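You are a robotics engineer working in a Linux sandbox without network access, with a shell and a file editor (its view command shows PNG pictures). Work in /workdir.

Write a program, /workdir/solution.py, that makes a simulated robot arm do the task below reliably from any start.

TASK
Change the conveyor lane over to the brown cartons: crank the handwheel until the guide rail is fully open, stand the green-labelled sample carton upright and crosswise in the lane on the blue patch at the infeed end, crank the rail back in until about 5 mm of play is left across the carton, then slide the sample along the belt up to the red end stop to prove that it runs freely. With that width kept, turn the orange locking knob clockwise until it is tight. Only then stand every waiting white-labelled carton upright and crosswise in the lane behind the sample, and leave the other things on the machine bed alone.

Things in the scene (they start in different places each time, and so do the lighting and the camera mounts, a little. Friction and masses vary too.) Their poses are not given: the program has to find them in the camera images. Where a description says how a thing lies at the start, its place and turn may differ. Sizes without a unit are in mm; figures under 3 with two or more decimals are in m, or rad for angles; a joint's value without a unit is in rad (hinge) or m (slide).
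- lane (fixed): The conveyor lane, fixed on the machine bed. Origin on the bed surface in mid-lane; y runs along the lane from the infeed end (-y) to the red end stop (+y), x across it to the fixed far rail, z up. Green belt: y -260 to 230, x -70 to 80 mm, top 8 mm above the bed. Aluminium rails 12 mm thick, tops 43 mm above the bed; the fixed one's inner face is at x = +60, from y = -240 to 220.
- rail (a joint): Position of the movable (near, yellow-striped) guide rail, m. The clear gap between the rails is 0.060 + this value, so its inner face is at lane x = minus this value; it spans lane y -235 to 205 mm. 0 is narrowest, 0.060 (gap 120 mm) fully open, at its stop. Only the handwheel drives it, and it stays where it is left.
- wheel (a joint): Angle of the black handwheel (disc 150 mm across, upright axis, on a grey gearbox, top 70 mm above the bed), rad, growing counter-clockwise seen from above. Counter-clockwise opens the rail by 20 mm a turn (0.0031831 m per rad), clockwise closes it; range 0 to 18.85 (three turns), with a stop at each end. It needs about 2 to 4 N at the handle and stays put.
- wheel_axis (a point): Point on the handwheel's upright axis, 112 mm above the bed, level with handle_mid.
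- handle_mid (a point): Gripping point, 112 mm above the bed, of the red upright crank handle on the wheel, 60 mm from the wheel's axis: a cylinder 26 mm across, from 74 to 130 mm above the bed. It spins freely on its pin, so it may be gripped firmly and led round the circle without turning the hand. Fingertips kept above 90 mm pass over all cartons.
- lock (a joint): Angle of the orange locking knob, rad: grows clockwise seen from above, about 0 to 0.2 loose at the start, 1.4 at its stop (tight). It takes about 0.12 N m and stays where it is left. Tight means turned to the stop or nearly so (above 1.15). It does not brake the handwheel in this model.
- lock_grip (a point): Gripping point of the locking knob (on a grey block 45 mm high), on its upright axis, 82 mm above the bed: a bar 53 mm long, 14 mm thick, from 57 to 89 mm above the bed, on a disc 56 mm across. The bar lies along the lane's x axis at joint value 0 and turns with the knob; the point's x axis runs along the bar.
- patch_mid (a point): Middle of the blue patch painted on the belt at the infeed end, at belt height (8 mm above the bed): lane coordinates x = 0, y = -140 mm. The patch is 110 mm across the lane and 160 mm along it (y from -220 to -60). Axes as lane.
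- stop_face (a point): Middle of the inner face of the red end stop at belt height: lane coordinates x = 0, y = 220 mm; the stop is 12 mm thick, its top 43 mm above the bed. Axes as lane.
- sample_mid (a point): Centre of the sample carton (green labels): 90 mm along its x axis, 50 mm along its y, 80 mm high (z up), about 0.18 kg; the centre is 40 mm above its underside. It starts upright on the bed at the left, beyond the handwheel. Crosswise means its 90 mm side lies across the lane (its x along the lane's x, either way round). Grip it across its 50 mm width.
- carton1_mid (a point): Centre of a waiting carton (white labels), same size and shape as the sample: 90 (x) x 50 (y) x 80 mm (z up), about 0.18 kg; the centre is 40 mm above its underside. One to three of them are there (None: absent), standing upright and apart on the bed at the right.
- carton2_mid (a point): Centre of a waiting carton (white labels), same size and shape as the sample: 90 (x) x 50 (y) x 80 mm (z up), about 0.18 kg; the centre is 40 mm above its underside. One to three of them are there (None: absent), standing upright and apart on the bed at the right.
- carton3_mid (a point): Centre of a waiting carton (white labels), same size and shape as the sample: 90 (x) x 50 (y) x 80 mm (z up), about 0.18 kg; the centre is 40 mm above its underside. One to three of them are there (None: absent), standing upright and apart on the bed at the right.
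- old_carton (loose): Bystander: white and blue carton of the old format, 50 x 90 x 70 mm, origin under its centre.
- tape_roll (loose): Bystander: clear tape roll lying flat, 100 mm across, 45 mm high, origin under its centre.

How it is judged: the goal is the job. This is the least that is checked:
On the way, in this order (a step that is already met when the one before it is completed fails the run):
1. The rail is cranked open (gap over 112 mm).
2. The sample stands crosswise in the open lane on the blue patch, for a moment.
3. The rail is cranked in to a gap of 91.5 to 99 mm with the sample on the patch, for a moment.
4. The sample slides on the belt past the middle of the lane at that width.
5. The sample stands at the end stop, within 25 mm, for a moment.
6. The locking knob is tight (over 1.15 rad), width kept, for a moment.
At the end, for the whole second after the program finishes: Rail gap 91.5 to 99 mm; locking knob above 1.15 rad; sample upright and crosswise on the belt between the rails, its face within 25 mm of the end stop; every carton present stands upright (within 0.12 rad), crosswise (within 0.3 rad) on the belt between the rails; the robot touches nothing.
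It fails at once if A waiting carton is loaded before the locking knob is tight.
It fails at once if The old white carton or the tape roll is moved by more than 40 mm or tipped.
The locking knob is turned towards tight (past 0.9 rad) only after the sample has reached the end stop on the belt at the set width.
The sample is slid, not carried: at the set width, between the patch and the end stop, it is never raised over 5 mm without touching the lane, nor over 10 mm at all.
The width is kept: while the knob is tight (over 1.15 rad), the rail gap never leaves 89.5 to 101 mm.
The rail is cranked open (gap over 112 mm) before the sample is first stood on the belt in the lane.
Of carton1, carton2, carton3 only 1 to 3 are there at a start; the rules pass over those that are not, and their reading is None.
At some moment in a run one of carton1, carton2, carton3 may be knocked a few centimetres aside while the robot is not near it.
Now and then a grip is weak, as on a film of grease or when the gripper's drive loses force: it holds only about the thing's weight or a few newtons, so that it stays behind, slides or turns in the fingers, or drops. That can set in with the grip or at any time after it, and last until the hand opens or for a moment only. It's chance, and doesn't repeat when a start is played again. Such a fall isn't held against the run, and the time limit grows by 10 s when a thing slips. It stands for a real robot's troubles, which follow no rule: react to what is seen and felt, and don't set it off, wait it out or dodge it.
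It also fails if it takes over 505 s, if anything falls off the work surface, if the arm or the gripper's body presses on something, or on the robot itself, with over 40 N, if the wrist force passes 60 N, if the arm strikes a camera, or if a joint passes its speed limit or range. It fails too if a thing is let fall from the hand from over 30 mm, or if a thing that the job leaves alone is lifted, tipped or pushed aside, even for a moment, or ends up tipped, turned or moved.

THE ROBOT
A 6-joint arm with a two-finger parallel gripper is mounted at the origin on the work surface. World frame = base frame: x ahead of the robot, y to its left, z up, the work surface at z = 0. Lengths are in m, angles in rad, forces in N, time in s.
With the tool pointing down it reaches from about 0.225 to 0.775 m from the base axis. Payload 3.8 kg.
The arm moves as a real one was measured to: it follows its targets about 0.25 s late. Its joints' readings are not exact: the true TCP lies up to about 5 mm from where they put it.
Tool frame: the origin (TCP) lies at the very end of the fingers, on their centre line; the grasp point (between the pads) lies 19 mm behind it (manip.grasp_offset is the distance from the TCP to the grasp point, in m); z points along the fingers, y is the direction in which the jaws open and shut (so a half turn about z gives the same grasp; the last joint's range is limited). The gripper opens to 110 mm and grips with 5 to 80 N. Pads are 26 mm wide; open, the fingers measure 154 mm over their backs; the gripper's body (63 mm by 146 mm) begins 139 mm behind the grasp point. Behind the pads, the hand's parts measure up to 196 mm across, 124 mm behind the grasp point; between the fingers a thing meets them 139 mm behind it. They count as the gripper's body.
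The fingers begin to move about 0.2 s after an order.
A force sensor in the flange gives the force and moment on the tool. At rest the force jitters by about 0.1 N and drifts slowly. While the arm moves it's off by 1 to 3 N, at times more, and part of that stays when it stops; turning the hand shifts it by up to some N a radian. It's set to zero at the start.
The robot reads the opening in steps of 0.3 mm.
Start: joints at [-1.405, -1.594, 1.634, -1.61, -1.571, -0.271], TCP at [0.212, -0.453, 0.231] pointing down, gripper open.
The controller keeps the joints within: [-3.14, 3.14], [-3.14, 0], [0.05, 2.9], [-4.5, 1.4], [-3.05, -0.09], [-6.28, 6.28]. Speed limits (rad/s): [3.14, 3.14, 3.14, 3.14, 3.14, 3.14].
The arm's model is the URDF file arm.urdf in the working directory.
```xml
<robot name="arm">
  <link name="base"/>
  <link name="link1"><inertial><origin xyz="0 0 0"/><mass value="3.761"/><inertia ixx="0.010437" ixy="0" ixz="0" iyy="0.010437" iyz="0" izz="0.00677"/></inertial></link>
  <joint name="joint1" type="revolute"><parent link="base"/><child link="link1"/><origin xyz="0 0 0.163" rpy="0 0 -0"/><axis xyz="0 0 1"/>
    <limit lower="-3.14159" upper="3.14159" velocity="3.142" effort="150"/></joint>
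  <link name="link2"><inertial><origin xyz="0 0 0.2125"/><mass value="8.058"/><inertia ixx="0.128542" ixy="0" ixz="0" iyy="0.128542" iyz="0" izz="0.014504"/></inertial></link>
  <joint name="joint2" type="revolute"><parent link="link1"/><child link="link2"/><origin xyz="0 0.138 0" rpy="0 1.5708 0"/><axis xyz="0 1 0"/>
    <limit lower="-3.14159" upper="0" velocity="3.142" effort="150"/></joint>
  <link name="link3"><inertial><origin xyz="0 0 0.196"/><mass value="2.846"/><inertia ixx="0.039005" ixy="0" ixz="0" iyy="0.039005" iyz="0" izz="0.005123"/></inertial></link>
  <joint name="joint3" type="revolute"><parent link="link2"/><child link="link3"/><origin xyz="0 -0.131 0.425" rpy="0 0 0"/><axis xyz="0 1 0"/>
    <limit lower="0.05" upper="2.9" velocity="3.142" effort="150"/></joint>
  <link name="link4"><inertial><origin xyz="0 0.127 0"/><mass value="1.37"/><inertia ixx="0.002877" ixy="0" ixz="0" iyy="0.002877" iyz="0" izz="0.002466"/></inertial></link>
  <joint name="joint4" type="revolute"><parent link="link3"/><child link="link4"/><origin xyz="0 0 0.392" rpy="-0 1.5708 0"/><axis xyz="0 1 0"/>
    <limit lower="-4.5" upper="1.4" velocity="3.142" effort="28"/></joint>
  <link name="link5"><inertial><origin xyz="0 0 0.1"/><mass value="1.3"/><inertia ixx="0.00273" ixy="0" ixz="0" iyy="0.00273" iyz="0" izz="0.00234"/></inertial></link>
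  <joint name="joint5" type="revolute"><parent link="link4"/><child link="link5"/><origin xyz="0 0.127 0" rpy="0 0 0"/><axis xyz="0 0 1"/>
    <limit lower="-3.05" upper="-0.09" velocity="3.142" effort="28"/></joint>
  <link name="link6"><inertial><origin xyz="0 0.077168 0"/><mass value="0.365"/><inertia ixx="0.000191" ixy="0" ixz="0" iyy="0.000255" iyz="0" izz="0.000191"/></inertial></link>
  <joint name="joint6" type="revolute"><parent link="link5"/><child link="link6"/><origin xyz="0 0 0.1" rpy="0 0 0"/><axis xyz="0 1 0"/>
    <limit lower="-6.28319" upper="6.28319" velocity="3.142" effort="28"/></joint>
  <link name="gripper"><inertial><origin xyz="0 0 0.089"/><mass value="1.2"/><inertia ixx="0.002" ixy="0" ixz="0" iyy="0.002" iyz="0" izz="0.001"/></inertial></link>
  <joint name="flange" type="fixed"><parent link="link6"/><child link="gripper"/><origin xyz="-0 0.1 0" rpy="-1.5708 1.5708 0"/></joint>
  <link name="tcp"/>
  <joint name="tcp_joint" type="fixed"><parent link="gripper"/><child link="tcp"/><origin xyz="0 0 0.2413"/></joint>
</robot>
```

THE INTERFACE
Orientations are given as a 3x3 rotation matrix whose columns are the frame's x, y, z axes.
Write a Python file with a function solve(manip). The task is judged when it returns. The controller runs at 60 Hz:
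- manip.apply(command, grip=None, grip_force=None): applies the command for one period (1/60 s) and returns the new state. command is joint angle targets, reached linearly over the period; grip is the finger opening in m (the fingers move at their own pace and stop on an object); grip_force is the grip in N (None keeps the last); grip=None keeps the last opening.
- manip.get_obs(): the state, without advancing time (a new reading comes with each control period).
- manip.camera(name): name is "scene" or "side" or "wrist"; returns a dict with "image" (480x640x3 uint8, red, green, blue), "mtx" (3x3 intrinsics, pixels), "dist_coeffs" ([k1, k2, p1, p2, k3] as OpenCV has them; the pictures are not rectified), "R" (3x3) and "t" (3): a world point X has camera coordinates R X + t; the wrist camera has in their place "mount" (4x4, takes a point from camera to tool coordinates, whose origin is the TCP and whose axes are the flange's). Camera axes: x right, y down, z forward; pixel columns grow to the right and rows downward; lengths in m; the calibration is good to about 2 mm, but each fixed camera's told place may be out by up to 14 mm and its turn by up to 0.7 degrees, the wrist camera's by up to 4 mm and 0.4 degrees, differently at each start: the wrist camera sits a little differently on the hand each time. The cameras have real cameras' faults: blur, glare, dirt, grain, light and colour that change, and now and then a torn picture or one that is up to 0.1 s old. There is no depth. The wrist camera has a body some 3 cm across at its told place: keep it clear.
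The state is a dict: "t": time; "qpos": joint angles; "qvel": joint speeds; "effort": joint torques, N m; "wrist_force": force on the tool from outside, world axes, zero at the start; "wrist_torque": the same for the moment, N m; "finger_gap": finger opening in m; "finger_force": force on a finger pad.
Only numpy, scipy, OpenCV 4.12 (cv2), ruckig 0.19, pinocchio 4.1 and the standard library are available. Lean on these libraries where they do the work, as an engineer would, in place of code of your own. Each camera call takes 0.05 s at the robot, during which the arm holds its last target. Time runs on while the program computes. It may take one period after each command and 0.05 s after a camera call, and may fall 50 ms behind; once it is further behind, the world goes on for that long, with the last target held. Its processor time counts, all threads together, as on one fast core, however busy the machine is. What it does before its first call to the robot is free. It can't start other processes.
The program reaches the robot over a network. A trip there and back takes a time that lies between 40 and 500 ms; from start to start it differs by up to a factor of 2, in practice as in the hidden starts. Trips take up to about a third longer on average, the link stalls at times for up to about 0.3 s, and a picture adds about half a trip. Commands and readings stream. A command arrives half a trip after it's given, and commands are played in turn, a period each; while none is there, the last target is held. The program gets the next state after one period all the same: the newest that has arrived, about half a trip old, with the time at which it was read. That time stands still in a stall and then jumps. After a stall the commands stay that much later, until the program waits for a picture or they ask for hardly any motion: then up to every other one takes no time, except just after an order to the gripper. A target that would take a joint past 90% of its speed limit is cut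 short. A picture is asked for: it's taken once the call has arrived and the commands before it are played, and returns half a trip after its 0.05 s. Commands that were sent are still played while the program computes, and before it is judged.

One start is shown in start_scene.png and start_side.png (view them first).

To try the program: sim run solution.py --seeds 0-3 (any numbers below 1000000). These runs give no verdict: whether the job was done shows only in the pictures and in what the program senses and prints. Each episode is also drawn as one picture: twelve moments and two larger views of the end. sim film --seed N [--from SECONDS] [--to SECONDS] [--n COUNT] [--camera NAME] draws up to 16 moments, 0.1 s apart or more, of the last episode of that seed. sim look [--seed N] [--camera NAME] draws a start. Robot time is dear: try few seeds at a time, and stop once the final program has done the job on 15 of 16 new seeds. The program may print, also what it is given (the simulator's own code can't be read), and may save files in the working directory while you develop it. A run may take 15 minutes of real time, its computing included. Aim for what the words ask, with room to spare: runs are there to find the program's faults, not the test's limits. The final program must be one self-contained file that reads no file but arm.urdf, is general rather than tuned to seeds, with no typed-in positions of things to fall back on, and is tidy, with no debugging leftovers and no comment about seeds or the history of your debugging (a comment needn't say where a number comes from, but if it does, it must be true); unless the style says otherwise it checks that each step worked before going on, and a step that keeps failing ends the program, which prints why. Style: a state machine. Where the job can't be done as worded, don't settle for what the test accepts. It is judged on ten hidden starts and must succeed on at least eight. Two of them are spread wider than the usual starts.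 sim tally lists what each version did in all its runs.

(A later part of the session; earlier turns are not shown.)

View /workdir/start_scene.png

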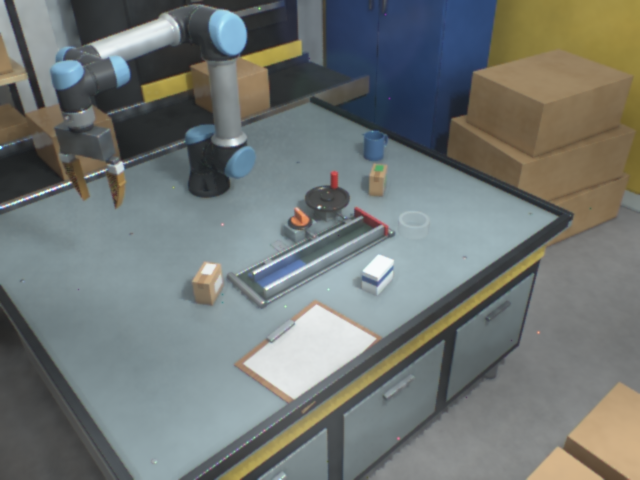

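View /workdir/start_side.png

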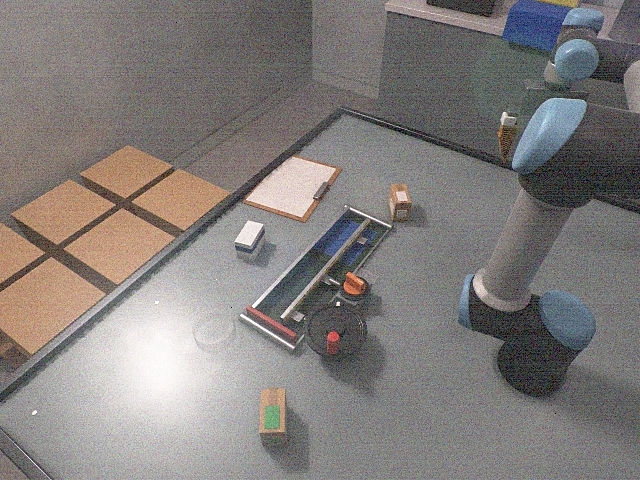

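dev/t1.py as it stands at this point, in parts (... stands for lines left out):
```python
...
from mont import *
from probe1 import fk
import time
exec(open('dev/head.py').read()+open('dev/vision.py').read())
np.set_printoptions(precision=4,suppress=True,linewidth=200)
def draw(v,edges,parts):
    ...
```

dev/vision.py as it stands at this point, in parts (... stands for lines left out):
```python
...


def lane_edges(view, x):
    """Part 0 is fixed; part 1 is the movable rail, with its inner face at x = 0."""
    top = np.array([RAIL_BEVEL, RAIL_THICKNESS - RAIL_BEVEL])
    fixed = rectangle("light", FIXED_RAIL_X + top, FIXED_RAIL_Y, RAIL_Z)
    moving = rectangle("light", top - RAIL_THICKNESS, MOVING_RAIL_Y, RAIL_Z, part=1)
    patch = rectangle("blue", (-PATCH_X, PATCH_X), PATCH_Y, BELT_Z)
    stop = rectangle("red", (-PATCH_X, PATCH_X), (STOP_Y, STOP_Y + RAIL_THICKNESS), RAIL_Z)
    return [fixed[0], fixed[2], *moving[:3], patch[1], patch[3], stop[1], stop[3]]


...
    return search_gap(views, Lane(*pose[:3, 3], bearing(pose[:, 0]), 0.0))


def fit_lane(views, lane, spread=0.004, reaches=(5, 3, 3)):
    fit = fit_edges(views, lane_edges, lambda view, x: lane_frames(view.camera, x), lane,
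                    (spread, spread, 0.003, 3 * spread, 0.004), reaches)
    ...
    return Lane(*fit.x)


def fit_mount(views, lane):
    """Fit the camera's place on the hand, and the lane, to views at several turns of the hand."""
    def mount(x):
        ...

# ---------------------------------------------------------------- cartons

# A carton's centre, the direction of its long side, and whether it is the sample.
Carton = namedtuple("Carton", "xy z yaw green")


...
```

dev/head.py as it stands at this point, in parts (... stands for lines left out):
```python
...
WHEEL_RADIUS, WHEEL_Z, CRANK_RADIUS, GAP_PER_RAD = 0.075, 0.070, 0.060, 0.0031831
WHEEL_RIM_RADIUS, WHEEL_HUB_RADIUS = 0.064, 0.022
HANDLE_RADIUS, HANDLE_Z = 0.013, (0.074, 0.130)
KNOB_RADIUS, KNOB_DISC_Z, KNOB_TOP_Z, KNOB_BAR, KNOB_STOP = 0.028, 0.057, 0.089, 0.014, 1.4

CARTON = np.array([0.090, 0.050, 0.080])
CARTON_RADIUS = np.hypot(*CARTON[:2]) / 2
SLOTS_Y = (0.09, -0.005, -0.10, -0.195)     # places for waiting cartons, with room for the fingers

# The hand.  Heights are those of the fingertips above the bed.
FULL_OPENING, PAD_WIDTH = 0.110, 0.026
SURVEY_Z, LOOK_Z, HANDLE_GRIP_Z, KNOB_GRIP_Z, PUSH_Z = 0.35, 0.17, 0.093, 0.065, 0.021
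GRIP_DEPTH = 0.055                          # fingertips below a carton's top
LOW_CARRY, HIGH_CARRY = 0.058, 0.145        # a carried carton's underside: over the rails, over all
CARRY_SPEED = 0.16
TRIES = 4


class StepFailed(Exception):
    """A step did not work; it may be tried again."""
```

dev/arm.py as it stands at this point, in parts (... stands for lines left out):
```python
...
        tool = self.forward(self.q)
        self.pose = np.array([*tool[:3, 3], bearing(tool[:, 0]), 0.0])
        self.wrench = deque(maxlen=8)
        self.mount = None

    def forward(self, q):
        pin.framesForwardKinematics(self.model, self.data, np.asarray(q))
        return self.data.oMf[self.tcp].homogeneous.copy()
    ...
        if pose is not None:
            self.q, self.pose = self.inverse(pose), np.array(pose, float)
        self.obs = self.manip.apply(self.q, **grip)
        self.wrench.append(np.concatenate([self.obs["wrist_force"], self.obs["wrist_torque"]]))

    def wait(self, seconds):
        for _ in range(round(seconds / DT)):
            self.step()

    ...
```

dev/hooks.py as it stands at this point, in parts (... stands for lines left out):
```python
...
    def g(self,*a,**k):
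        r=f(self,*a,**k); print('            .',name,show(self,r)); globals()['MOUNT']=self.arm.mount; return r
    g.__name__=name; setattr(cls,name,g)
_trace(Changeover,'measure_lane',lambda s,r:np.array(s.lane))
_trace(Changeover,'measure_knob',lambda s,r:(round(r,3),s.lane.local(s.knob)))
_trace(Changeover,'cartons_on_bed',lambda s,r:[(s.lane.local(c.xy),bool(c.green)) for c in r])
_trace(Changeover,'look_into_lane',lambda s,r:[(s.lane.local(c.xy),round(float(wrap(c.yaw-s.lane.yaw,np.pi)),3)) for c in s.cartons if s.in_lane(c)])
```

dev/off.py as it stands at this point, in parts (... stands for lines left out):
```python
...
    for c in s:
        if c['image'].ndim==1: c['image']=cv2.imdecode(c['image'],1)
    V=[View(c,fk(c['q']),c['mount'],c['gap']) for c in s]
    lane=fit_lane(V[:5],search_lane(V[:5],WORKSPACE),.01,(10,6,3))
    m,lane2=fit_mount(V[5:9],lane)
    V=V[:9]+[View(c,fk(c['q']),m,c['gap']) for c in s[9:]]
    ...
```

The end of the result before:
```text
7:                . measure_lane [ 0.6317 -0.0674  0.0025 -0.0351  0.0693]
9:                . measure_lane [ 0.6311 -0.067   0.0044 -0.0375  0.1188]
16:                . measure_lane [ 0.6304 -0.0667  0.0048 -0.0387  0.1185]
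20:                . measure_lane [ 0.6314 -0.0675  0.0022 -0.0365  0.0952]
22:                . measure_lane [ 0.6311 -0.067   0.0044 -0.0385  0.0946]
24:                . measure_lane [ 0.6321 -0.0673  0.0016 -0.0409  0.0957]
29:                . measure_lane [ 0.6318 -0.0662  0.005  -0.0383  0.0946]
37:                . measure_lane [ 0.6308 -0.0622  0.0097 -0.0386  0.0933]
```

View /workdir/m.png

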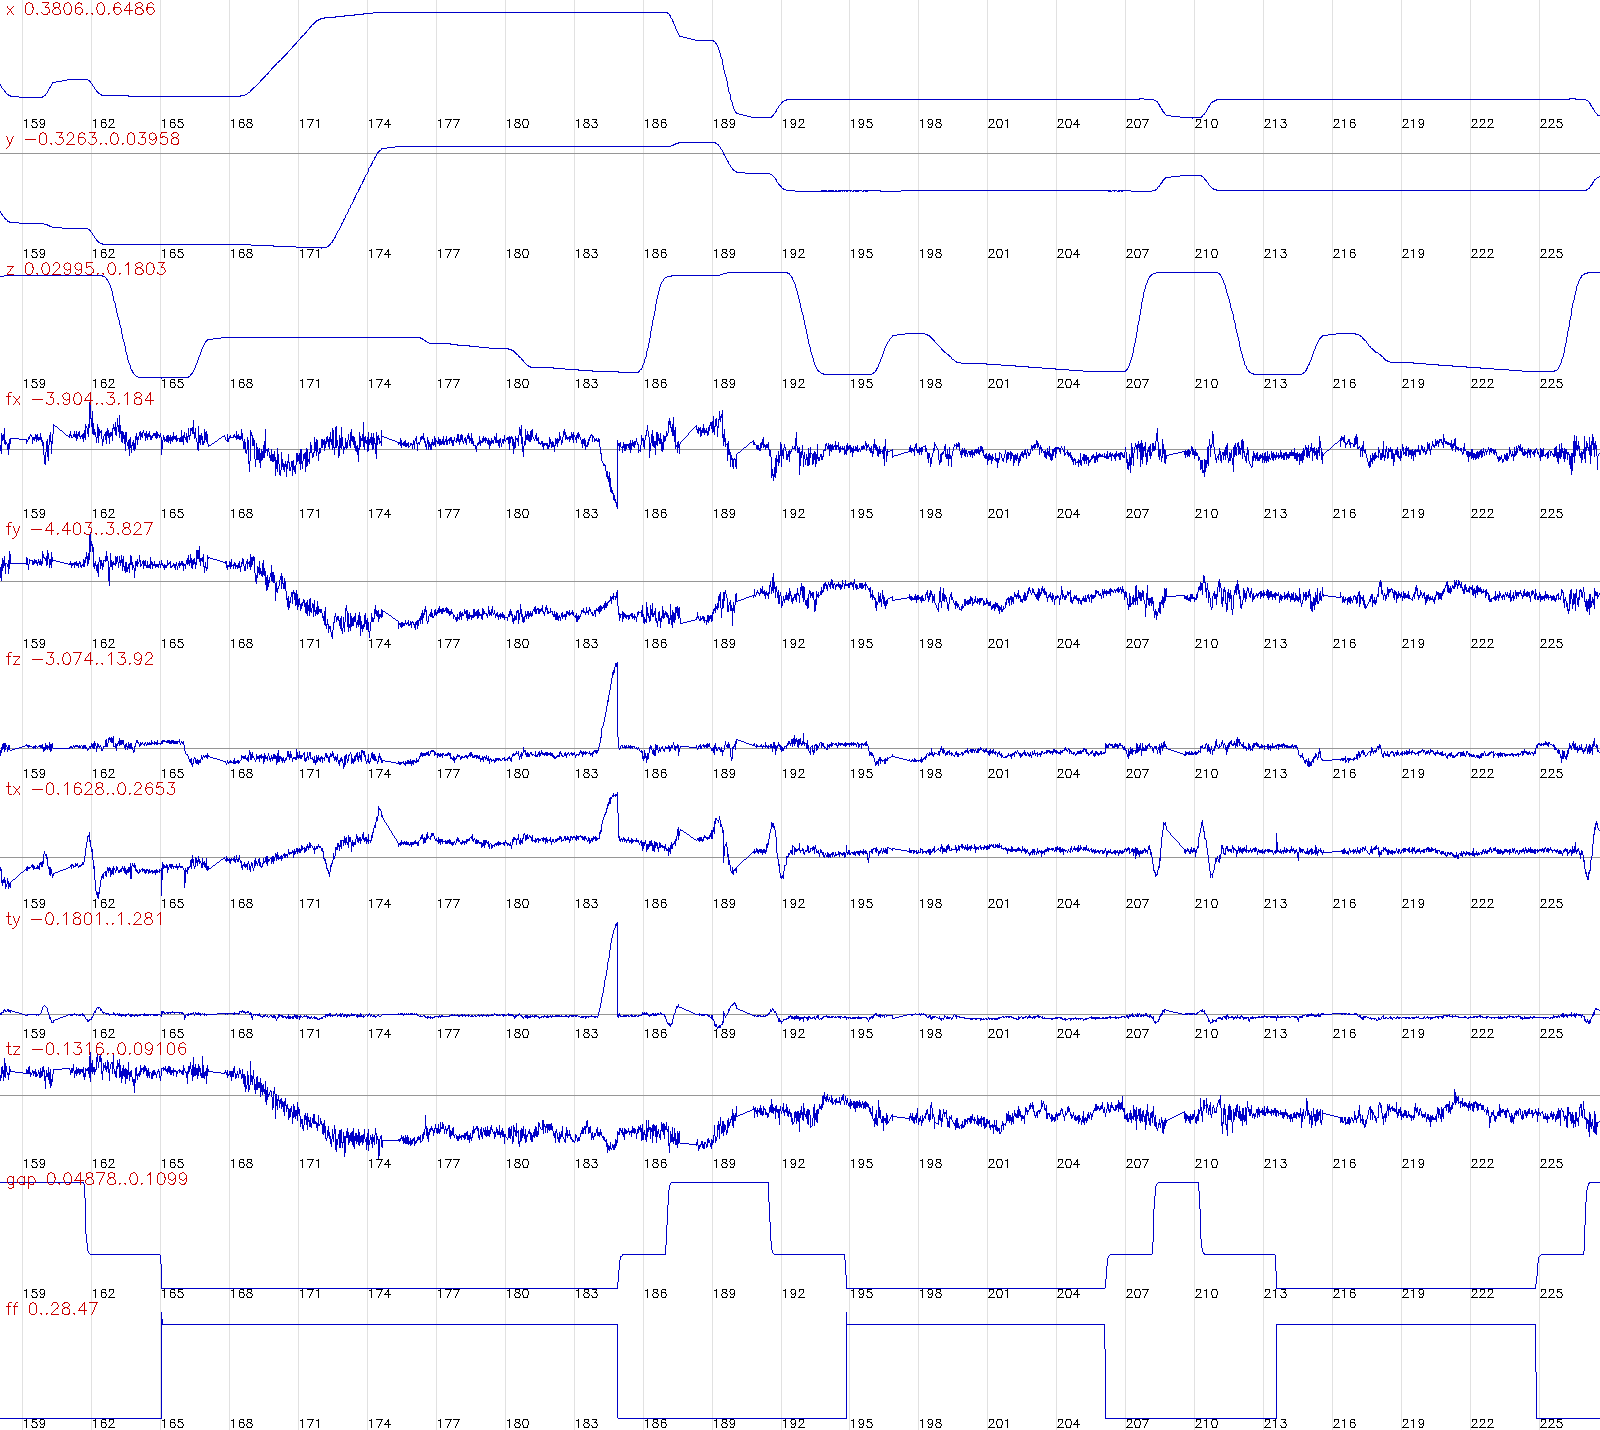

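```bash
cd /workdir; python3 - <<'E'
s=open('dev/vision.py').read()
a=s.index("def fit_lane"); b=s.index("def fit_mount")
s=s[:a]+'''def fit_lane(views, lane, spread, reaches):
    fit = fit_edges(views, lane_edges, lambda view, x: lane_frames(view.camera, x), lane, spread, reaches)
    if fit.support < 0.4:
        raise StepFailed(f"the lane does not fit the picture (support {fit.support:.2f})")
    return Lane(*fit.x)


def fit_rails(view, lane):
    """The gap, and the lane's sideways place and turn as the hand finds them just here."""
    def moved(x):
        return Lane(*lane.point(x[0], 0), lane.z, *x[1:])

    fit = fit_edges([view], lambda view, x: lane_edges(view, x)[:4],
                    lambda view, x: lane_frames(view.camera, moved(x)),
                    (0, lane.yaw, search_gap([view], lane).gap), (0.002, 0.006, 0.004), (4, 3, 3))
    if fit.support < 0.3:
        raise StepFailed(f"the rails do not fit the picture (support {fit.support:.2f})")
    return moved(fit.x)


'''+s[b:]
s=s.replace("return [fixed[0], fixed[2], *moving[:3], patch[1], patch[3], stop[1], stop[3]]","return [fixed[0], fixed[2], moving[0], moving[2], moving[1], patch[1], patch[3], stop[1], stop[3]]")
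s=s.replace('''"""Part 0 is fixed; part 1 is the movable rail, with its inner face at x = 0."""''','''"""The four long edges of the rails' tops, then the edges across the lane.
    Part 0 is fixed; part 1 is the movable rail, with its inner face at x = 0."""''')
s=s.replace('''# A carton's centre, the direction of its long side, and whether it is the sample.
Carton = namedtuple("Carton", "xy z yaw green")''','''# A carton's centre, the direction of its long side, whether it is the sample, and its lean.
Carton = namedtuple("Carton", "xy z yaw green pitch roll", defaults=(0.0, 0.0))''')
open('dev/vision.py','w').write(s)
h=open('dev/head.py').read()
a=h.index("SLOTS_Y"); b=h.index("TRIES = 4")
h=h[:a]+'''
# The hand.  Heights are those of the fingertips above the bed.
FULL_OPENING, CARTON_OPENING, PAD_WIDTH = 0.110, 0.068, 0.026
SURVEY_Z, LOOK_Z, HANDLE_GRIP_Z, KNOB_GRIP_Z, PUSH_Z = 0.35, 0.17, 0.093, 0.065, 0.021
GRIP_DEPTH = 0.055      # fingertips below a carton's top
CARRY_Z = 0.10          # a carried carton's underside: it clears the rails even if it slides down
CARRY_SPEED = 0.16      # slow enough for a dropped carton to stay upright
LIGHT_GRIP = 14         # the pads slide before the force at the wrist gets high
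'''+h[b:]
open('dev/head.py','w').write(h)
E
cat > dev/job.py <<'E'
# ---------------------------------------------------------------- the job

class Changeover:
    """The state machine.  A state is a method that returns the next state, or None at the end."""

    def __init__(self, manip):
        self.arm = Arm(manip)
        self.lane = self.wheel = self.handle = self.knob = None
        self.cartons = []           # where cartons were last seen, in the lane and on the bed
        self.locked = False
        self.slot = None            # lane y that the next carton goes to
        self.picked = None          # the carton being fetched, as it stood
        self.held = None            # how it sits in the hand (see fit_held); None if it is not there
        self.failures = Counter()

    def run(self):
        retry_from = {self.pick_carton: self.choose_carton, self.place_carton: self.choose_carton}
        state = self.survey
        while state is not None:
            name = state.__name__
            print(f"{self.arm.obs['t']:6.1f} s  {name}")
            try:
                state = state()
                del self.failures[name]
            except StepFailed as why:
                print(f"          {name} failed: {why}")
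                self.failures[name] += 1
                self.back_off()
                if self.failures[name] >= TRIES:
                    print(f"Stopped: {name} failed {TRIES} times in a row, last because {why}.")
                    return
                state = retry_from.get(state, state)
        print("The lane is changed over.")

    # ------------------------------------------------------------ states

    def survey(self):
        """Find the lane, its controls and the cartons from high above."""
        views = self.sweep(SWEEP_RIGHT + SWEEP_LEFT)
        self.lane = fit_lane(views, search_lane(views, WORKSPACE), (0.01, 0.01, 0.003, 0.03, 0.004), (10, 6, 3))
        self.handle = search_handle(views, beside_lane(self.lane), self.lane.z)
        self.wheel = search_wheel(views, self.handle, self.lane.z)
        self.knob = search_knob(views, beside_lane(self.lane), self.lane.z)
        self.cartons = self.cartons_on_bed(views)
        if self.sample() is None:
            raise StepFailed("the sample carton is not in sight")
        return self.calibrate

    def calibrate(self):
        """Turn the hand above the lane to learn how the camera sits on it."""
        views = []
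        for turn in (1.5, 1.0, 0.5, 0.0):
            self.arm.move(self.lane.point(0.02, 0), 0.2, self.lane.yaw + turn * np.pi)
            views.append(self.arm.look())
        self.arm.mount, self.lane = fit_mount(views, self.lane)
        return self.open_rail

    def open_rail(self):
        self.crank(OPEN_GAP)
        self.measure_rails(np.mean(PATCH_Y))
        if self.lane.gap < OPEN_GAP - 0.0025:
            raise StepFailed(f"the gap is only {1000 * self.lane.gap:.1f} mm")
        return self.choose_carton

    def choose_carton(self):
        """Decide which carton to fetch and where it goes: the sample first, the rest once locked."""
        if not self.locked:
            if self.sample() is None:
                self.cartons = self.cartons_on_bed(self.sweep(SWEEP_RIGHT + SWEEP_LEFT))
            if self.sample() is None:
                raise StepFailed("the sample carton is not in sight")
            self.picked, self.slot = self.sample(), np.mean(PATCH_Y)
            on_patch = self.in_lane(self.picked) and abs(self.lane_y(self.picked) - self.slot) < 0.03
            return self.set_width if on_patch else self.pick_carton
        waiting = [carton for carton in self.cartons if not carton.green and not self.in_lane(carton)]
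        if not waiting:
            return self.inspect
        self.picked = min(waiting, key=lambda carton: np.linalg.norm(carton.xy - self.lane_entry()))
        self.slot = self.free_slot()
        return self.pick_carton

    def pick_carton(self):
        arm = self.arm
        carton = self.picked = self.examine(self.picked)
        if self.locked and self.in_lane(carton):
            return self.choose_carton
        yaw = self.hand_yaw(carton.yaw, carton.xy)
        arm.grip(CARTON_OPENING, wait=False)
        arm.move(carton.xy, yaw=yaw)
        arm.move(z=carton.z + CARTON[2] / 2 - GRIP_DEPTH, speed=0.15)
        arm.settle()
        self.close_on(CARTON[1], LIGHT_GRIP, "carton")
        self.held = np.zeros(4)
        arm.move(z=self.hand_height(self.lane.z + CARRY_Z), speed=0.15)
        self.check_hold(slide=0.012)
        return self.place_carton

    def place_carton(self):
        arm, lane = self.arm, self.lane
        x = FIXED_RAIL_X - SET_GAP / 2 - (0.0 if self.locked else 0.001)
        yaw = self.hand_yaw(lane.yaw, lane.point(x, self.slot))
        self.carry([self.lane_entry(), lane.point(x, self.slot)], yaw)
        for nudge in (0.0, -0.002, 0.002, -0.004, 0.004):
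            self.check_hold(slide=0.040)
            arm.move(lane.point(x + nudge, self.slot) - self.held[0] * heading(yaw), speed=0.05)
            if not self.lower(lane.z + RAIL_Z, 0.006):
                break
            print("          the carton met a rail")
            arm.move(z=self.hand_height(lane.z + RAIL_Z + 0.02), speed=0.05)
        else:
            raise StepFailed("the carton does not go between the rails")
        self.set_down(lane.z + BELT_Z)
        placed = self.update(self.picked, xy=lane.point(x, self.slot), z=lane.z + BELT_Z + CARTON[2] / 2, yaw=lane.yaw)
        self.check_in_lane(placed)
        return self.choose_carton

    def set_width(self):
        self.crank(SET_GAP)
        self.measure_rails(0.0)
        if abs(self.lane.gap - SET_GAP) > 0.002:
            raise StepFailed(f"the gap is {1000 * self.lane.gap:.1f} mm")
        return self.slide_sample

    def slide_sample(self):
        """Push the sample, low down and with the sides of both fingers, until it meets the stop."""
        arm = self.arm
        sample = self.check_in_lane(self.sample())
        lane, behind = self.lane, CARTON[1] / 2 + PAD_WIDTH / 2
        start = self.lane_y(sample) - behind - 0.010
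        arm.grip(0.036, wait=False)
        arm.move(lane.point(lane.middle, start), yaw=lane.yaw + 1.5 * np.pi)
        arm.move(z=lane.z + PUSH_Z, speed=0.15)
        arm.settle()
        along, rest = heading(lane.yaw + np.pi / 2), arm.force
        end = max(start, STOP_Y - CARTON[1] / 2 - behind - 0.006)
        free = arm.move(lane.point(lane.middle, end), speed=0.04, stop=lambda: (rest - arm.force)[:2] @ along > 10)
        if free:
            arm.settle()
            arm.feel((*(0.014 * along), 0), 3, 0.0025)
        sample = self.update(sample, xy=arm.position[:2] + behind * along)
        arm.move(arm.pose[:2] - 0.015 * along, speed=0.1)
        self.rise()
        if not free:
            raise StepFailed("the sample does not run freely")
        self.check_in_lane(sample)
        self.check_at_stop()
        return self.lock

    def lock(self):
        arm = self.arm
        turned = self.measure_knob()
        if turned < KNOB_TIGHT:
            loose = self.lane.yaw + np.pi
            arm.grip(0.045, wait=False)
            arm.move(self.knob, yaw=loose - turned)
            arm.move(z=self.lane.z + KNOB_GRIP_Z, speed=0.12)
            arm.settle()
            rest = arm.torque[2]
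            self.close_on(KNOB_BAR, 25, "knob")
            arm.move(yaw=loose - (KNOB_STOP - 0.08), speed=0.2)
            arm.move(yaw=loose - (KNOB_STOP + 0.2), speed=0.015, stop=lambda: arm.torque[2] - rest > 0.3)
            arm.settle()
            self.back_off()
            turned = self.measure_knob()
        if turned < KNOB_TIGHT:
            raise StepFailed(f"the knob is only at {turned:.2f} rad")
        self.measure_rails(0.05)
        self.locked = True
        return self.choose_carton

    def inspect(self):
        """Look over the bed for cartons left behind, then check those in the lane once more."""
        left = [carton for carton in self.cartons_on_bed(self.sweep(SWEEP_RIGHT)) if not carton.green]
        if left:
            self.cartons += left
            return self.choose_carton
        for carton in sorted(self.cartons, key=self.lane_y):
            self.check_in_lane(carton)
        self.check_at_stop()
        if len(self.cartons) < 2:
            raise StepFailed("no waiting carton was found")
        return None

    # ------------------------------------------------------------ what is known

    def sample(self):
        return next((carton for carton in self.cartons if carton.green), None)

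    def forget(self, carton):
        self.cartons = [other for other in self.cartons if other is not carton]

    def update(self, carton, **changes):
        self.forget(carton)
        self.cartons.append(carton._replace(**changes))
        return self.cartons[-1]

    def lane_y(self, carton):
        return self.lane.local(carton.xy)[1]

    def over_belt(self, xy):
        x, y = self.lane.local(xy)
        return -0.07 < x < 0.08 and -0.26 < y < 0.23

    def in_lane(self, carton):
        """Whether a carton stands upright and crosswise between the rails."""
        x, y = self.lane.local(carton.xy)
        return (abs(x - self.lane.middle) < (self.lane.gap - CARTON[0]) / 2 + 0.004
                and -0.215 < y < STOP_Y and abs(wrap(carton.yaw - self.lane.yaw, np.pi)) < 0.15
                and max(abs(carton.pitch), abs(carton.roll)) < 0.08)

    def free_slot(self):
        """The lane y nearest to the sample that leaves room for the fingers."""
        taken = np.array([self.lane_y(carton) for carton in self.cartons
                          if carton is not self.picked and self.over_belt(carton.xy)])
        for spacing in (0.115, 0.085):
            for y in np.arange(taken.max(), -0.196, -0.005):
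                if np.abs(taken - y).min() >= spacing:
                    return y
        raise StepFailed("there is no room left in the lane")

    def lane_entry(self):
        """Where a carried carton comes onto the lane's middle line, just beyond its nearer end."""
        return self.lane.point(FIXED_RAIL_X - SET_GAP / 2, -0.32 if self.locked else 0.30)

    # ------------------------------------------------------------ looking

    def sweep(self, bearings):
        views = []
        self.arm.grip(FULL_OPENING, wait=False)
        for angle in np.array(bearings) + 0.06 * max(self.failures.values(), default=0):
            self.arm.move(0.5 * heading(angle), SURVEY_Z, angle + np.pi)
            views.append(self.arm.look())
        return views

    def look_at(self, xy, yaw=None):
        """A picture from above a place.  After a failure it is taken from a little to the side,
        where glare and dirt fall differently."""
        arm, failures = self.arm, max(self.failures.values(), default=0)
        yaw = self.lane.yaw + np.pi if yaw is None else yaw
        aside = 0.015 * (failures > 0) * heading(yaw + failures * np.pi / 2)
        arm.grip(FULL_OPENING, wait=False)
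        arm.move(arm.camera_over(xy + aside, yaw), self.lane.z + LOOK_Z, yaw)
        return arm.look()

    def measure_rails(self, y):
        view = self.look_at(self.lane.point(self.lane.middle, y))
        self.lane = fit_rails(view, self.lane)
        return view

    def measure_knob(self):
        self.knob, bar = fit_knob(self.look_at(self.knob), self.knob, self.lane.z)
        return wrap(self.lane.yaw - bar - KNOB_STOP / 2, np.pi) + KNOB_STOP / 2

    def cartons_on_bed(self, views):
        found = [carton for carton in search_cartons(views, WORKSPACE, self.lane.z)
                 if np.linalg.norm(carton.xy) < 0.8 and np.linalg.norm(carton.xy - self.knob) > 0.06
                 and not self.over_belt(carton.xy)]
        fitted = [fit_carton(views, carton) for carton in found]
        return [carton for carton, support in fitted if support > 0.45]

    def examine(self, carton):
        """Look closely at a carton, which may have been moved since it was last seen."""
        self.forget(carton)
        others = [other.xy for other in self.cartons if self.in_lane(other)] + [self.knob]
        for _ in range(3):
            view = self.look_at(carton.xy, self.hand_yaw(carton.yaw, carton.xy))
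            floor = self.lane.z + BELT_Z * self.over_belt(carton.xy)
            found = [other for other in search_cartons([view], grid_around(carton.xy, 0.16, 0.003), floor)
                     if np.linalg.norm(other.xy - others, axis=1).min() > 0.04]
            if not found:
                raise StepFailed("no carton is where one was expected")
            nearest = min(found, key=lambda other: np.linalg.norm(other.xy - carton.xy))
            seen, support = fit_carton([view], nearest._replace(green=carton.green))
            print("   examine", self.lane.local(seen.xy), seen.z - self.lane.z, support)
            centred = np.linalg.norm(seen.xy - carton.xy) < 0.015 and abs(wrap(seen.yaw - carton.yaw, np.pi)) < 0.3
            carton = seen
            if centred and support > 0.75:
                return self.update(carton)
        self.update(carton)
        raise StepFailed("the carton does not stand upright")

    def check_in_lane(self, carton):
        """Measure the rails at a carton, and see that it stands between them."""
        view = self.measure_rails(self.lane_y(carton))
        seen, support = fit_carton([view], carton)
        carton = self.update(carton, **seen._asdict()) if support > 0.75 else self.examine(carton)
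        if not self.in_lane(carton):
            raise StepFailed("the carton does not stand crosswise between the rails")
        return carton

    def check_at_stop(self):
        distance = STOP_Y - CARTON[1] / 2 - self.lane_y(self.sample())
        if distance > 0.008:
            raise StepFailed(f"the sample is {1000 * distance:.0f} mm short of the end stop")

    def check_hold(self, slide):
        """Look at the carton in the hand: it must be square, and have slid down by less than this."""
        for _ in range(2):
            fit = fit_held(self.arm.look(), GRIP_DEPTH)
            print("   held", fit)
            if not self.holds(CARTON[1]):
                raise StepFailed("the carton fell out of the hand")
            if fit.support > 0.6:
                self.held = fit.x
                break
        if fit.support <= 0.6 or abs(fit.x[0]) > 0.008 or fit.x[1] > slide or abs(fit.x[2]) > 0.07:
            raise StepFailed("the carton slipped in the hand")

    # ------------------------------------------------------------ handling

    @staticmethod
    def hand_yaw(direction, xy):
        """Of the two turns of the hand along a direction, the one with the camera farther out."""
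        return bearing(xy) + np.pi + wrap(direction - bearing(xy), np.pi)

    def holds(self, width):
        return -0.006 < self.arm.gap - width < 0.004

    def close_on(self, width, force, name):
        self.arm.grip(0.0, force)
        if not self.holds(width):
            raise StepFailed(f"the fingers closed to {1000 * self.arm.gap:.0f} mm, not on the {name}")

    def rise(self):
        self.arm.move(z=max(self.arm.pose[2], LOOK_Z + (self.lane.z if self.lane else 0)), speed=0.25)

    def back_off(self):
        """Put back a carton that is in the hand, let go, and rise clear of everything."""
        arm = self.arm
        if self.held is not None and self.holds(CARTON[1]):
            self.put_back()
        if self.held is not None:
            self.update(self.picked, xy=arm.gripped_at[:2], yaw=arm.pose[3])
            self.held = None
            arm.grip(CARTON_OPENING)
        elif arm.gap < CARTON_OPENING - 0.005:
            arm.grip(arm.gap + 0.03)
        self.rise()

    def crank(self, gap):
        """Lead the handle round until the rail gives this gap; the open stop is felt for."""
        self.measure_rails(0.05)
        arm, lane = self.arm, self.lane
        view = self.look_at(self.wheel)
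        self.wheel = fit_wheel([view], self.wheel, lane.z)
        self.handle = search_handle([view], grid_around(self.wheel, 0.075, 0.003), lane.z)
        self.handle = fit_handle([view], self.handle, lane.z)
        if abs(np.linalg.norm(self.handle - self.wheel) - CRANK_RADIUS) > 0.003:
            raise StepFailed("the handle is not a crank's length from the wheel's axis")
        # The gap gives the number of turns.  The handle, which points along the lane's x axis
        # when the rail is fully open, gives the part of a turn more exactly.
        start = bearing(self.handle - self.wheel)
        turn = (gap - lane.gap) / GAP_PER_RAD
        turn += wrap(lane.yaw + (gap - OPEN_GAP) / GAP_PER_RAD - start - turn)

        def pose(angle):
            return (*(self.wheel + CRANK_RADIUS * heading(start + angle)), lane.z + HANDLE_GRIP_Z,
                    lane.yaw + np.pi / 2, 0)

        def trouble():
            return not self.holds(2 * HANDLE_RADIUS) or np.linalg.norm(arm.force - rest) > 25

        arm.grip(0.06, wait=False)
        arm.move(pose(0)[:2], yaw=pose(0)[3])
        arm.move(z=pose(0)[2], speed=0.12)
        arm.settle()
        rest = arm.force
        self.close_on(2 * HANDLE_RADIUS, LIGHT_GRIP, "handle")
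        brisk = max(turn - 0.06, 0) if gap == OPEN_GAP else turn
        done = arm.follow(lambda s: pose(np.sign(brisk) * s), abs(brisk), 1.0, 2.0, trouble)
        arm.settle()
        if trouble() or done < abs(brisk) - 1e-3:
            raise StepFailed("the handle slipped or jammed")
        if gap == OPEN_GAP:
            along = heading(lane.yaw + np.pi / 2)
            arm.creep(lambda s: pose(brisk + s / CRANK_RADIUS), 0.015,
                      lambda: trouble() or (rest - arm.force)[:2] @ along > 8, 0.003)
        self.back_off()

    def hand_height(self, underside):
        """Height of the TCP that puts the held carton's lowest edge at this height."""
        return underside + CARTON[2] - GRIP_DEPTH + self.held[1] + abs(np.sin(self.held[2])) * CARTON[0] / 2

    def carry(self, goals, yaw):
        """Carry the carton round what it could fall on, or at least round the crank handle."""
        arm, handle = self.arm, [(self.wheel, CRANK_RADIUS + HANDLE_RADIUS)]
        others = [(carton.xy, CARTON_RADIUS) for carton in self.cartons if carton is not self.picked]
        route = (clear_route(arm.pose[:2], goals[0], handle + others + [(self.knob, KNOB_RADIUS)])
                 or clear_route(arm.pose[:2], goals[0], handle) or goals[:1])
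        for xy in route + goals[1:]:
            if not arm.move(xy, yaw=yaw, speed=CARRY_SPEED, stop=lambda: not self.holds(CARTON[1])):
                raise StepFailed("the carton fell out of the hand")

    def lower(self, level, beyond):
        """Bring the held carton down to a level, and feel on beyond it.  Returns whether it touched."""
        arm, rest = self.arm, self.arm.force
        arm.move(z=self.hand_height(level + 0.003), speed=0.06, stop=lambda: arm.force[2] > rest[2] + 8)
        arm.settle()
        return arm.force[2] > rest[2] + 5 or arm.feel((0, 0, -0.003 - beyond), 3, 0.0018)

    def set_down(self, floor):
        self.lower(floor, 0.012)
        print("   down", self.arm.pose[2] - self.hand_height(floor))
        if not self.holds(CARTON[1]):
            raise StepFailed("the carton fell out of the hand")
        self.arm.grip(CARTON_OPENING)
        self.held = None
        self.rise()

    def put_back(self):
        """Stand the carton where it came from, to grip it afresh."""
        try:
            self.arm.move(z=self.hand_height(self.lane.z + CARRY_Z), speed=0.1)
            if np.linalg.norm(self.arm.pose[:2] - self.picked.xy) > 0.01:
                self.carry([self.picked.xy], self.hand_yaw(self.picked.yaw, self.picked.xy))
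            self.set_down(self.picked.z - CARTON[2] / 2)
        except StepFailed as why:
            print(f"          putting it back failed: {why}")


WORKSPACE = grid(np.arange(0.1, 0.85, 0.004), np.arange(-0.75, 0.75, 0.004))
SWEEP_RIGHT, SWEEP_LEFT = (-0.9, -0.45, 0.0), (0.4, 0.8)


def solve(manip):
    Changeover(manip).run()
E
python3 - <<'E'
h=open('/workdir/dev/head.py').read()
h=h.replace("KNOB_RADIUS, KNOB_DISC_Z, KNOB_TOP_Z, KNOB_BAR, KNOB_STOP = 0.028, 0.057, 0.089, 0.014, 1.4","KNOB_RADIUS, KNOB_DISC_Z, KNOB_TOP_Z, KNOB_BAR = 0.028, 0.057, 0.089, 0.014\nKNOB_STOP, KNOB_TIGHT = 1.4, 1.3")
open('/workdir/dev/head.py','w').write(h)
a=open('/workdir/dev/arm.py').read()
a=a.replace("        self.mount = None\n","        self.mount = None\n        self.gripped_at = None      # where the TCP was when the fingers last had something between them\n")
a=a.replace('''self.obs["wrist_torque"]]))
''','''self.obs["wrist_torque"]]))
        if self.obs["finger_force"] > 0 and self.gap > 0.01:
            self.gripped_at = self.position
''')
open('/workdir/dev/arm.py','w').write(a)
k=open('/workdir/dev/hooks.py').read()
k=k.replace("'measure_lane'","'measure_rails'").replace("'look_into_lane'","'check_in_lane'")
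open('/workdir/dev/hooks.py','w').write(k)
o=open('/workdir/dev/off.py').read()
o=o.replace(",.01,(10,6,3))",",(0.01, 0.01, 0.003, 0.03, 0.004),(10,6,3))")
open('/workdir/dev/off.py','w').write(o)
E
sh dev/build.sh
cat > dev/t6.py <<'E'
from off import *
for n in sys.argv[1:]:
    s,V,l0,lane=load(n); print(n,np.array(lane))
    for i,v in enumerate(V):
        if i>8 and s[i]['gap']>.1 and v.tool[2,3]<.25 and abs(lane.local(v.camera[:2,3])[0])<.03 and abs(lane.local(v.camera[:2,3])[1])<.22:
            try: l=fit_rails(v,lane); y=lane.local(v.camera[:2,3])[1]; print('  ',i,round(y,2),'mid',(1000*lane.local(l.point(l.middle,y))[0]).round(1),'gap',round(1000*l.gap,1))
            except StepFailed as e: print(i,e)
E
python3 dev/t6.py 4085bb s15 6206a4
cat > dev/drop.py <<'E'

# ---- development only: open the fingers at a random moment of the carry, then look at what happened
import random as _r
_carry=Changeover.carry; _n=[0]
def carry(self,goals,yaw):
    if len(goals)==2 and _n[0]<DROPS and _r.random()<.75:
        _n[0]+=1; arm=self.arm; st=arm.step
        y0=_r.uniform(*((-.33,-.12) if self.locked else (.12,.30))); done=[]
        def step(pose=None,**g):
            x,y=self.lane.local(arm.pose[:2])
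            if not done and abs(x-.012)<.01 and (y>y0 if self.locked else y<y0):
                done.append(1); print('   DROP at',round(y,3),arm.obs['t']); st(pose,grip=.056); [st(arm.pose+(0,0,0,0,0)) for _ in range(0)]; done.append(0)
            elif len(done)>=2:
                done.append(0); st(pose,**(dict(grip=0.) if len(done)==25 else g))
            else: st(pose,**g)
        arm.step=step
        try: return _carry(self,goals,yaw)
        finally: arm.step=st
    return _carry(self,goals,yaw)
Changeover.carry=carry
DROPS=4
E
cat dev/x.py dev/drop.py > dev/xd.py; sim run dev/xd.py --seeds 10-13 > log2.txt; grep -v -E "measure_|choose_carton|check_in" log2.txt | cut -c1-200
```

```text
4085bb [ 0.6318 -0.0668  0.0028 -0.0401  0.0688]
   9 -0.0 mid 25.3 gap 69.2
   11 -0.14 mid 0.1 gap 119.4
   15 -0.14 mid -0.5 gap 119.3
   17 -0.04 mid 12.2 gap 95.0
   18 -0.14 mid 12.2 gap 95.1
   19 0.17 mid 12.5 gap 95.4
   22 -0.0 mid 12.6 gap 95.2
   27 0.09 mid 11.9 gap 95.6
s15 [ 0.6355  0.0161  0.007  -0.055   0.0698]
   9 -0.0 mid 25.2 gap 69.8
   11 -0.14 mid 0.4 gap 119.6
   17 -0.14 mid -0.1 gap 119.4
   19 -0.04 mid 12.8 gap 94.7
   20 -0.14 mid 12.8 gap 94.8
   21 -0.14 mid 12.7 gap 94.9
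   22 0.17 mid 12.2 gap 94.9
   25 -0.0 mid 12.9 gap 94.8
   30 0.09 mid 12.2 gap 95.2
   34 -0.0 mid 12.2 gap 95.0
   41 -0.0 mid 12.7 gap 95.1
   42 0.09 mid 12.3 gap 95.1
   43 0.14 mid 12.3 gap 95.3
   44 0.19 mid 12.4 gap 95.5
   54 -0.0 mid 12.7 gap 95.0
   55 0.09 mid 12.3 gap 95.1
   56 0.14 mid 12.3 gap 95.4
   57 0.14 mid 12.3 gap 95.3
   58 0.14 mid 12.4 gap 95.3
   59 0.19 mid 12.4 gap 95.5
6206a4 [ 0.6357 -0.0171  0.0047 -0.0536  0.0699]
   9 0.0 mid 24.7 gap 70.2
   11 -0.14 mid 1.0 gap 118.9
   15 -0.14 mid 0.3 gap 118.8
   17 -0.04 mid 12.5 gap 94.4
   18 -0.14 mid 13.2 gap 94.3
   19 0.17 mid 11.4 gap 94.9
   22 -0.0 mid 12.7 gap 94.7
   26 0.09 mid 11.5 gap 94.9
   31 -0.01 mid 12.2 gap 94.6
   35 -0.1 mid 12.7 gap 94.5
   39 -0.1 mid 13.1 gap 94.5
   40 -0.01 mid 12.4 gap 94.8
   41 0.09 mid 11.9 gap 94.8
   42 0.19 mid 11.3 gap 95.4
seed 10: ran (323.74 s, 3.42 s of it while the program computed)
  peaks (forces smoothed over 0.04 s; joint_speed as a share of its limit): {'wrist_N': 17.54, 'joint_speed': 0.58}
  printed:
       0.0 s  survey
                . cartons_on_bed [(array([-0.2   , -0.0691]), False), (array([-0.1659,  0.3593]), True), (array([-0.2304, -0.2463]), False)]
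      11.8 s  calibrate
      24.9 s  open_rail
      60.4 s  pick_carton
       examine [-0.1655  0.3608] 0.03963680085213436 1.0
       held Fit(x=array([ 0.0012,  0.0016, -0.0153,  0.0006]), support=np.float64(0.9342105263157895))
      70.7 s  place_carton
       held Fit(x=array([ 0.0004,  0.0031, -0.0188,  0.0008]), support=np.float64(1.0))
       down -0.005099999999999993
      91.2 s  set_width
     115.3 s  slide_sample
       examine [0.0116 0.1947] 0.04733000802998497 0.6195652173913043
       examine [0.0116 0.1952] 0.04750765165925646 0.6630434782608695
       examine [0.0117 0.1947] 0.04714077186687067 0.6195652173913043
              slide_sample failed: the carton does not stand upright
     143.0 s  slide_sample
       examine [0.0115 0.1946] 0.04855075401319112 0.6304347826086957
       examine [0.0116 0.1948] 0.04826800483791891 0.6086956521739131
       examine [0.0115 0.195 ] 0.048390953060580215 0.5434782608695652
              slide_sample failed: the carton does not stand upright
     149.3 s  slide_sample
       examine [0.0114 0.1945] 0.046557801729003735 0.6304347826086957
       examine [0.0115 0.1945] 0.0479288217600888 0.6521739130434783
       examine [0.0115 0.1948] 0.049341859975047475 0.6086956521739131
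              slide_sample failed: the carton does not stand upright
     155.8 s  slide_sample
     170.0 s  lock
     189.8 s  pick_carton
       examine [-0.1864 -0.256 ] 0.036389070564153955 0.9375
       examine [-0.1863 -0.2557] 0.03954576966826055 1.0
       held Fit(x=array([ 0.0007,  0.0029, -0.0111,  0.0003]), support=np.float64(1.0))
     202.3 s  place_carton
       DROP at -0.202 206.875
              place_carton failed: the carton fell out of the hand
     209.7 s  pick_carton
       examine [-0.2017 -0.0703] 0.038525264857147364 1.0
       held Fit(x=array([ 0.0002,  0.003 , -0.0279,  0.0006]), support=np.float64(0.948051948051948))
     219.3 s  place_carton
       held Fit(x=array([ 0.    , -0.0005, -0.0063,  0.0006]), support=np.float64(0.8571428571428571))
       down -0.0013200000000000017
     240.1 s  inspect
                . cartons_on_bed []
       examine [ 0.0141 -0.1773] 0.04521114209879076 1.0
       examine [ 0.0142 -0.178 ] 0.04763354057478132 1.0
       examine [0.0115 0.195 ] 0.047397716320739205 0.5978260869565217
       examine [0.0115 0.1947] 0.047740752762212076 0.6521739130434783
       examine [0.0115 0.195 ] 0.047790830866425354 0.6195652173913043
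              inspect failed: the carton does not stand upright
     264.0 s  inspect
                . cartons_on_bed []
       examine [0.0114 0.1951] 0.04924383563910616 0.5978260869565217
       examine [0.0116 0.1947] 0.04642143112678753 0.6304347826086957
       examine [0.0114 0.1947] 0.048710837836345146 0.5978260869565217
              inspect failed: the carton does not stand upright
     284.9 s  inspect
                . cartons_on_bed []
       examine [0.0115 0.1944] 0.045672033248602785 0.6630434782608695
       examine [0.0115 0.1947] 0.04921082762599509 0.6304347826086957
       examine [0.0114 0.1945] 0.04781600478443478 0.6521739130434783
              inspect failed: the carton does not stand upright
     305.9 s  inspect
                . cartons_on_bed []
    The lane is changed over.
    saved data/r_ffdffa.pkl
seed 11: ran (106.42 s, 1.77 s of it while the program computed)
  peaks (forces smoothed over 0.04 s; joint_speed as a share of its limit): {'wrist_N': 17.76, 'joint_speed': 0.6}
  printed:
       0.0 s  survey
                . cartons_on_bed [(array([-0.1496,  0.3182]), True), (array([-0.0431, -0.3199]), False), (array([-0.1669, -0.2967]), False)]
      12.5 s  calibrate
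      25.9 s  open_rail
      64.5 s  pick_carton
       examine [-0.1514  0.3189] 0.03993358239349013 1.0
       held Fit(x=array([ 0.001 ,  0.0014, -0.009 ,  0.0001]), support=np.float64(1.0))
      75.2 s  place_carton
       DROP at 0.241 77.425
              place_carton failed: the carton fell out of the hand
      80.6 s  pick_carton
       examine [-0.0028  0.1445] 0.049863860347014816 0.6388888888888888
       examine [0.0037 0.1195] 0.04805135442993923 0.5108695652173914
       examine [0.002  0.1414] 0.04750774247491721 0.4652777777777778
              pick_carton failed: the carton does not stand upright
      87.5 s  pick_carton
       examine [-0.0045  0.1417] 0.04670430206988921 0.6521739130434783
       examine [0.0022 0.1443] 0.04754062135609803 0.5652173913043478
       examine [0.0103 0.1218] 0.04798385497450225 0.4782608695652174
              pick_carton failed: the carton does not stand upright
      93.1 s  pick_carton
       examine [0.0058 0.1194] 0.04717635823048513 0.5434782608695652
       examine [0.0033 0.1437] 0.048181377669808165 0.5434782608695652
       examine [-0.004   0.1439] 0.04626822735950179 0.532608695652174
              pick_carton failed: the carton does not stand upright
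      98.9 s  pick_carton
       examine [-0.0072  0.1442] 0.04814179070858669 0.5434782608695652
       examine [-0.0006  0.1464] 0.04912856128269926 0.5652173913043478
       examine [0.0006 0.1465] 0.04844000108371106 0.5543478260869565
              pick_carton failed: the carton does not stand upright
    Stopped: pick_carton failed 4 times in a row, last because the carton does not stand upright.
    saved data/r_0a73a1.pkl
seed 12: ran (222.88 s, 1.68 s of it while the program computed)
  peaks (forces smoothed over 0.04 s; joint_speed as a share of its limit): {'wrist_N': 20.87, 'joint_speed': 0.58}
  printed:
       0.0 s  survey
                . cartons_on_bed [(array([-0.1469,  0.3457]), True), (array([-0.1264, -0.406 ]), False)]
      12.5 s  calibrate
      26.1 s  open_rail
      64.1 s  pick_carton
       examine [-0.1478  0.3452] 0.038723100042183614 1.0
       held Fit(x=array([ 0.0012,  0.0017, -0.0157,  0.0002]), support=np.float64(0.9615384615384616))
      74.8 s  place_carton
       held Fit(x=array([ 0.0002,  0.0008, -0.0086,  0.0001]), support=np.float64(1.0))
       down -0.003479999999999997
      98.2 s  set_width
     123.1 s  slide_sample
       examine [0.012  0.1947] 0.04518447002170395 0.7282608695652174
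       examine [0.0124 0.1943] 0.04571301976921941 0.8804347826086957
     150.9 s  lock
     171.9 s  pick_carton
       examine [-0.1034 -0.3721] 0.03697017716754793 0.9027777777777778
       examine [-0.1041 -0.3719] 0.03855071095898292 1.0
       held Fit(x=array([-0.0002,  0.0003, -0.0077,  0.0003]), support=np.float64(1.0))
     184.4 s  place_carton
       held Fit(x=array([-0.0003, -0.0025, -0.0044, -0.0001]), support=np.float64(0.987012987012987))
       down -0.0014100000000000085
     205.5 s  inspect
                . cartons_on_bed []
       examine [0.0125 0.1939] 0.04487179215097996 0.9130434782608695
    The lane is changed over.
    saved data/r_2d5866.pkl
seed 13: ran (302.67 s, 2.85 s of it while the program computed)
  peaks (forces smoothed over 0.04 s; joint_speed as a share of its limit): {'wrist_N': 18.35, 'joint_speed': 0.59}
  printed:
       0.0 s  survey
                . cartons_on_bed [(array([-0.1729, -0.2279]), False), (array([-0.0587,  0.374 ]), True), (array([-0.1475, -0.3646]), False)]
      11.6 s  calibrate
      24.5 s  open_rail
      62.0 s  pick_carton
       examine [-0.0579  0.3739] 0.03763452743455041 1.0
       held Fit(x=array([ 0.001 ,  0.0012, -0.0134,  0.001 ]), support=np.float64(1.0))
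      72.1 s  place_carton
       DROP at 0.19 76.175
              place_carton failed: the carton fell out of the hand
      79.0 s  pick_carton
       examine [0.0103 0.1542] 0.049439876695714244 1.0
       examine [0.0108 0.1539] 0.04853138351557349 1.0
       held Fit(x=array([ 0.0002,  0.0011, -0.0324,  0.0006]), support=np.float64(0.961038961038961))
      89.9 s  place_carton
       held Fit(x=array([ 0.0005,  0.0025, -0.0224,  0.0007]), support=np.float64(1.0))
       down -0.004740000000000001
     110.1 s  set_width
     133.9 s  slide_sample
       examine [0.0131 0.1952] 0.045653182130040874 0.6630434782608695
       examine [0.013  0.1955] 0.04553952980225571 0.6413043478260869
       examine [0.013  0.1949] 0.044750198459625926 0.7934782608695652
     161.9 s  lock
     181.4 s  pick_carton
       examine [-0.1478 -0.3649] 0.04005071529009197 1.0
       held Fit(x=array([ 0.0004,  0.0029, -0.0096,  0.001 ]), support=np.float64(1.0))
     191.4 s  place_carton
       held Fit(x=array([-0.0003,  0.    , -0.0227,  0.0006]), support=np.float64(0.9090909090909091))
       down -0.0027600000000000055
     210.8 s  pick_carton
       examine [-0.1592 -0.162 ] 0.037162642205084015 0.8714285714285714
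       examine [-0.1595 -0.1618] 0.038957648777157655 1.0
       held Fit(x=array([ 0.0011,  0.0036, -0.0107,  0.0007]), support=np.float64(1.0))
     222.4 s  place_carton
       held Fit(x=array([-0.0001,  0.0011, -0.0224,  0.0007]), support=np.float64(0.974025974025974))
       down -0.003840000000000003
     241.7 s  inspect
                . cartons_on_bed []
       examine [0.0127 0.1951] 0.045326818645457546 0.717391304347826
       examine [0.0127 0.195 ] 0.046104074389459 0.6739130434782609
       examine [0.0127 0.1951] 0.044897696942742024 0.6847826086956522
              inspect failed: the carton does not stand upright
     261.1 s  inspect
                . cartons_on_bed []
       examine [0.0127 0.1959] 0.04798397985708159 0.6195652173913043
       examine [0.0125 0.196 ] 0.04716236907436805 0.6521739130434783
       examine [0.0128 0.1963] 0.05028791006482128 0.5978260869565217
              inspect failed: the carton does not stand upright
     281.1 s  inspect
                . cartons_on_bed []
       examine [0.0126 0.1953] 0.045393197857756876 0.6847826086956522
       examine [0.0123 0.1956] 0.04663365922861694 0.7065217391304348
       examine [0.0124 0.1947] 0.045240222803796866 0.7934782608695652
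    The lane is changed over.
    saved data/r_3840a6.pkl
seed 10 drawn, picture: /workdir/pics/film_17_10.png
seed 11 drawn, picture: /workdir/pics/film_17_11.png
seed 12 drawn, picture: /workdir/pics/film_17_12.png
seed 13 drawn, picture: /workdir/pics/film_17_13.png
4 run
```

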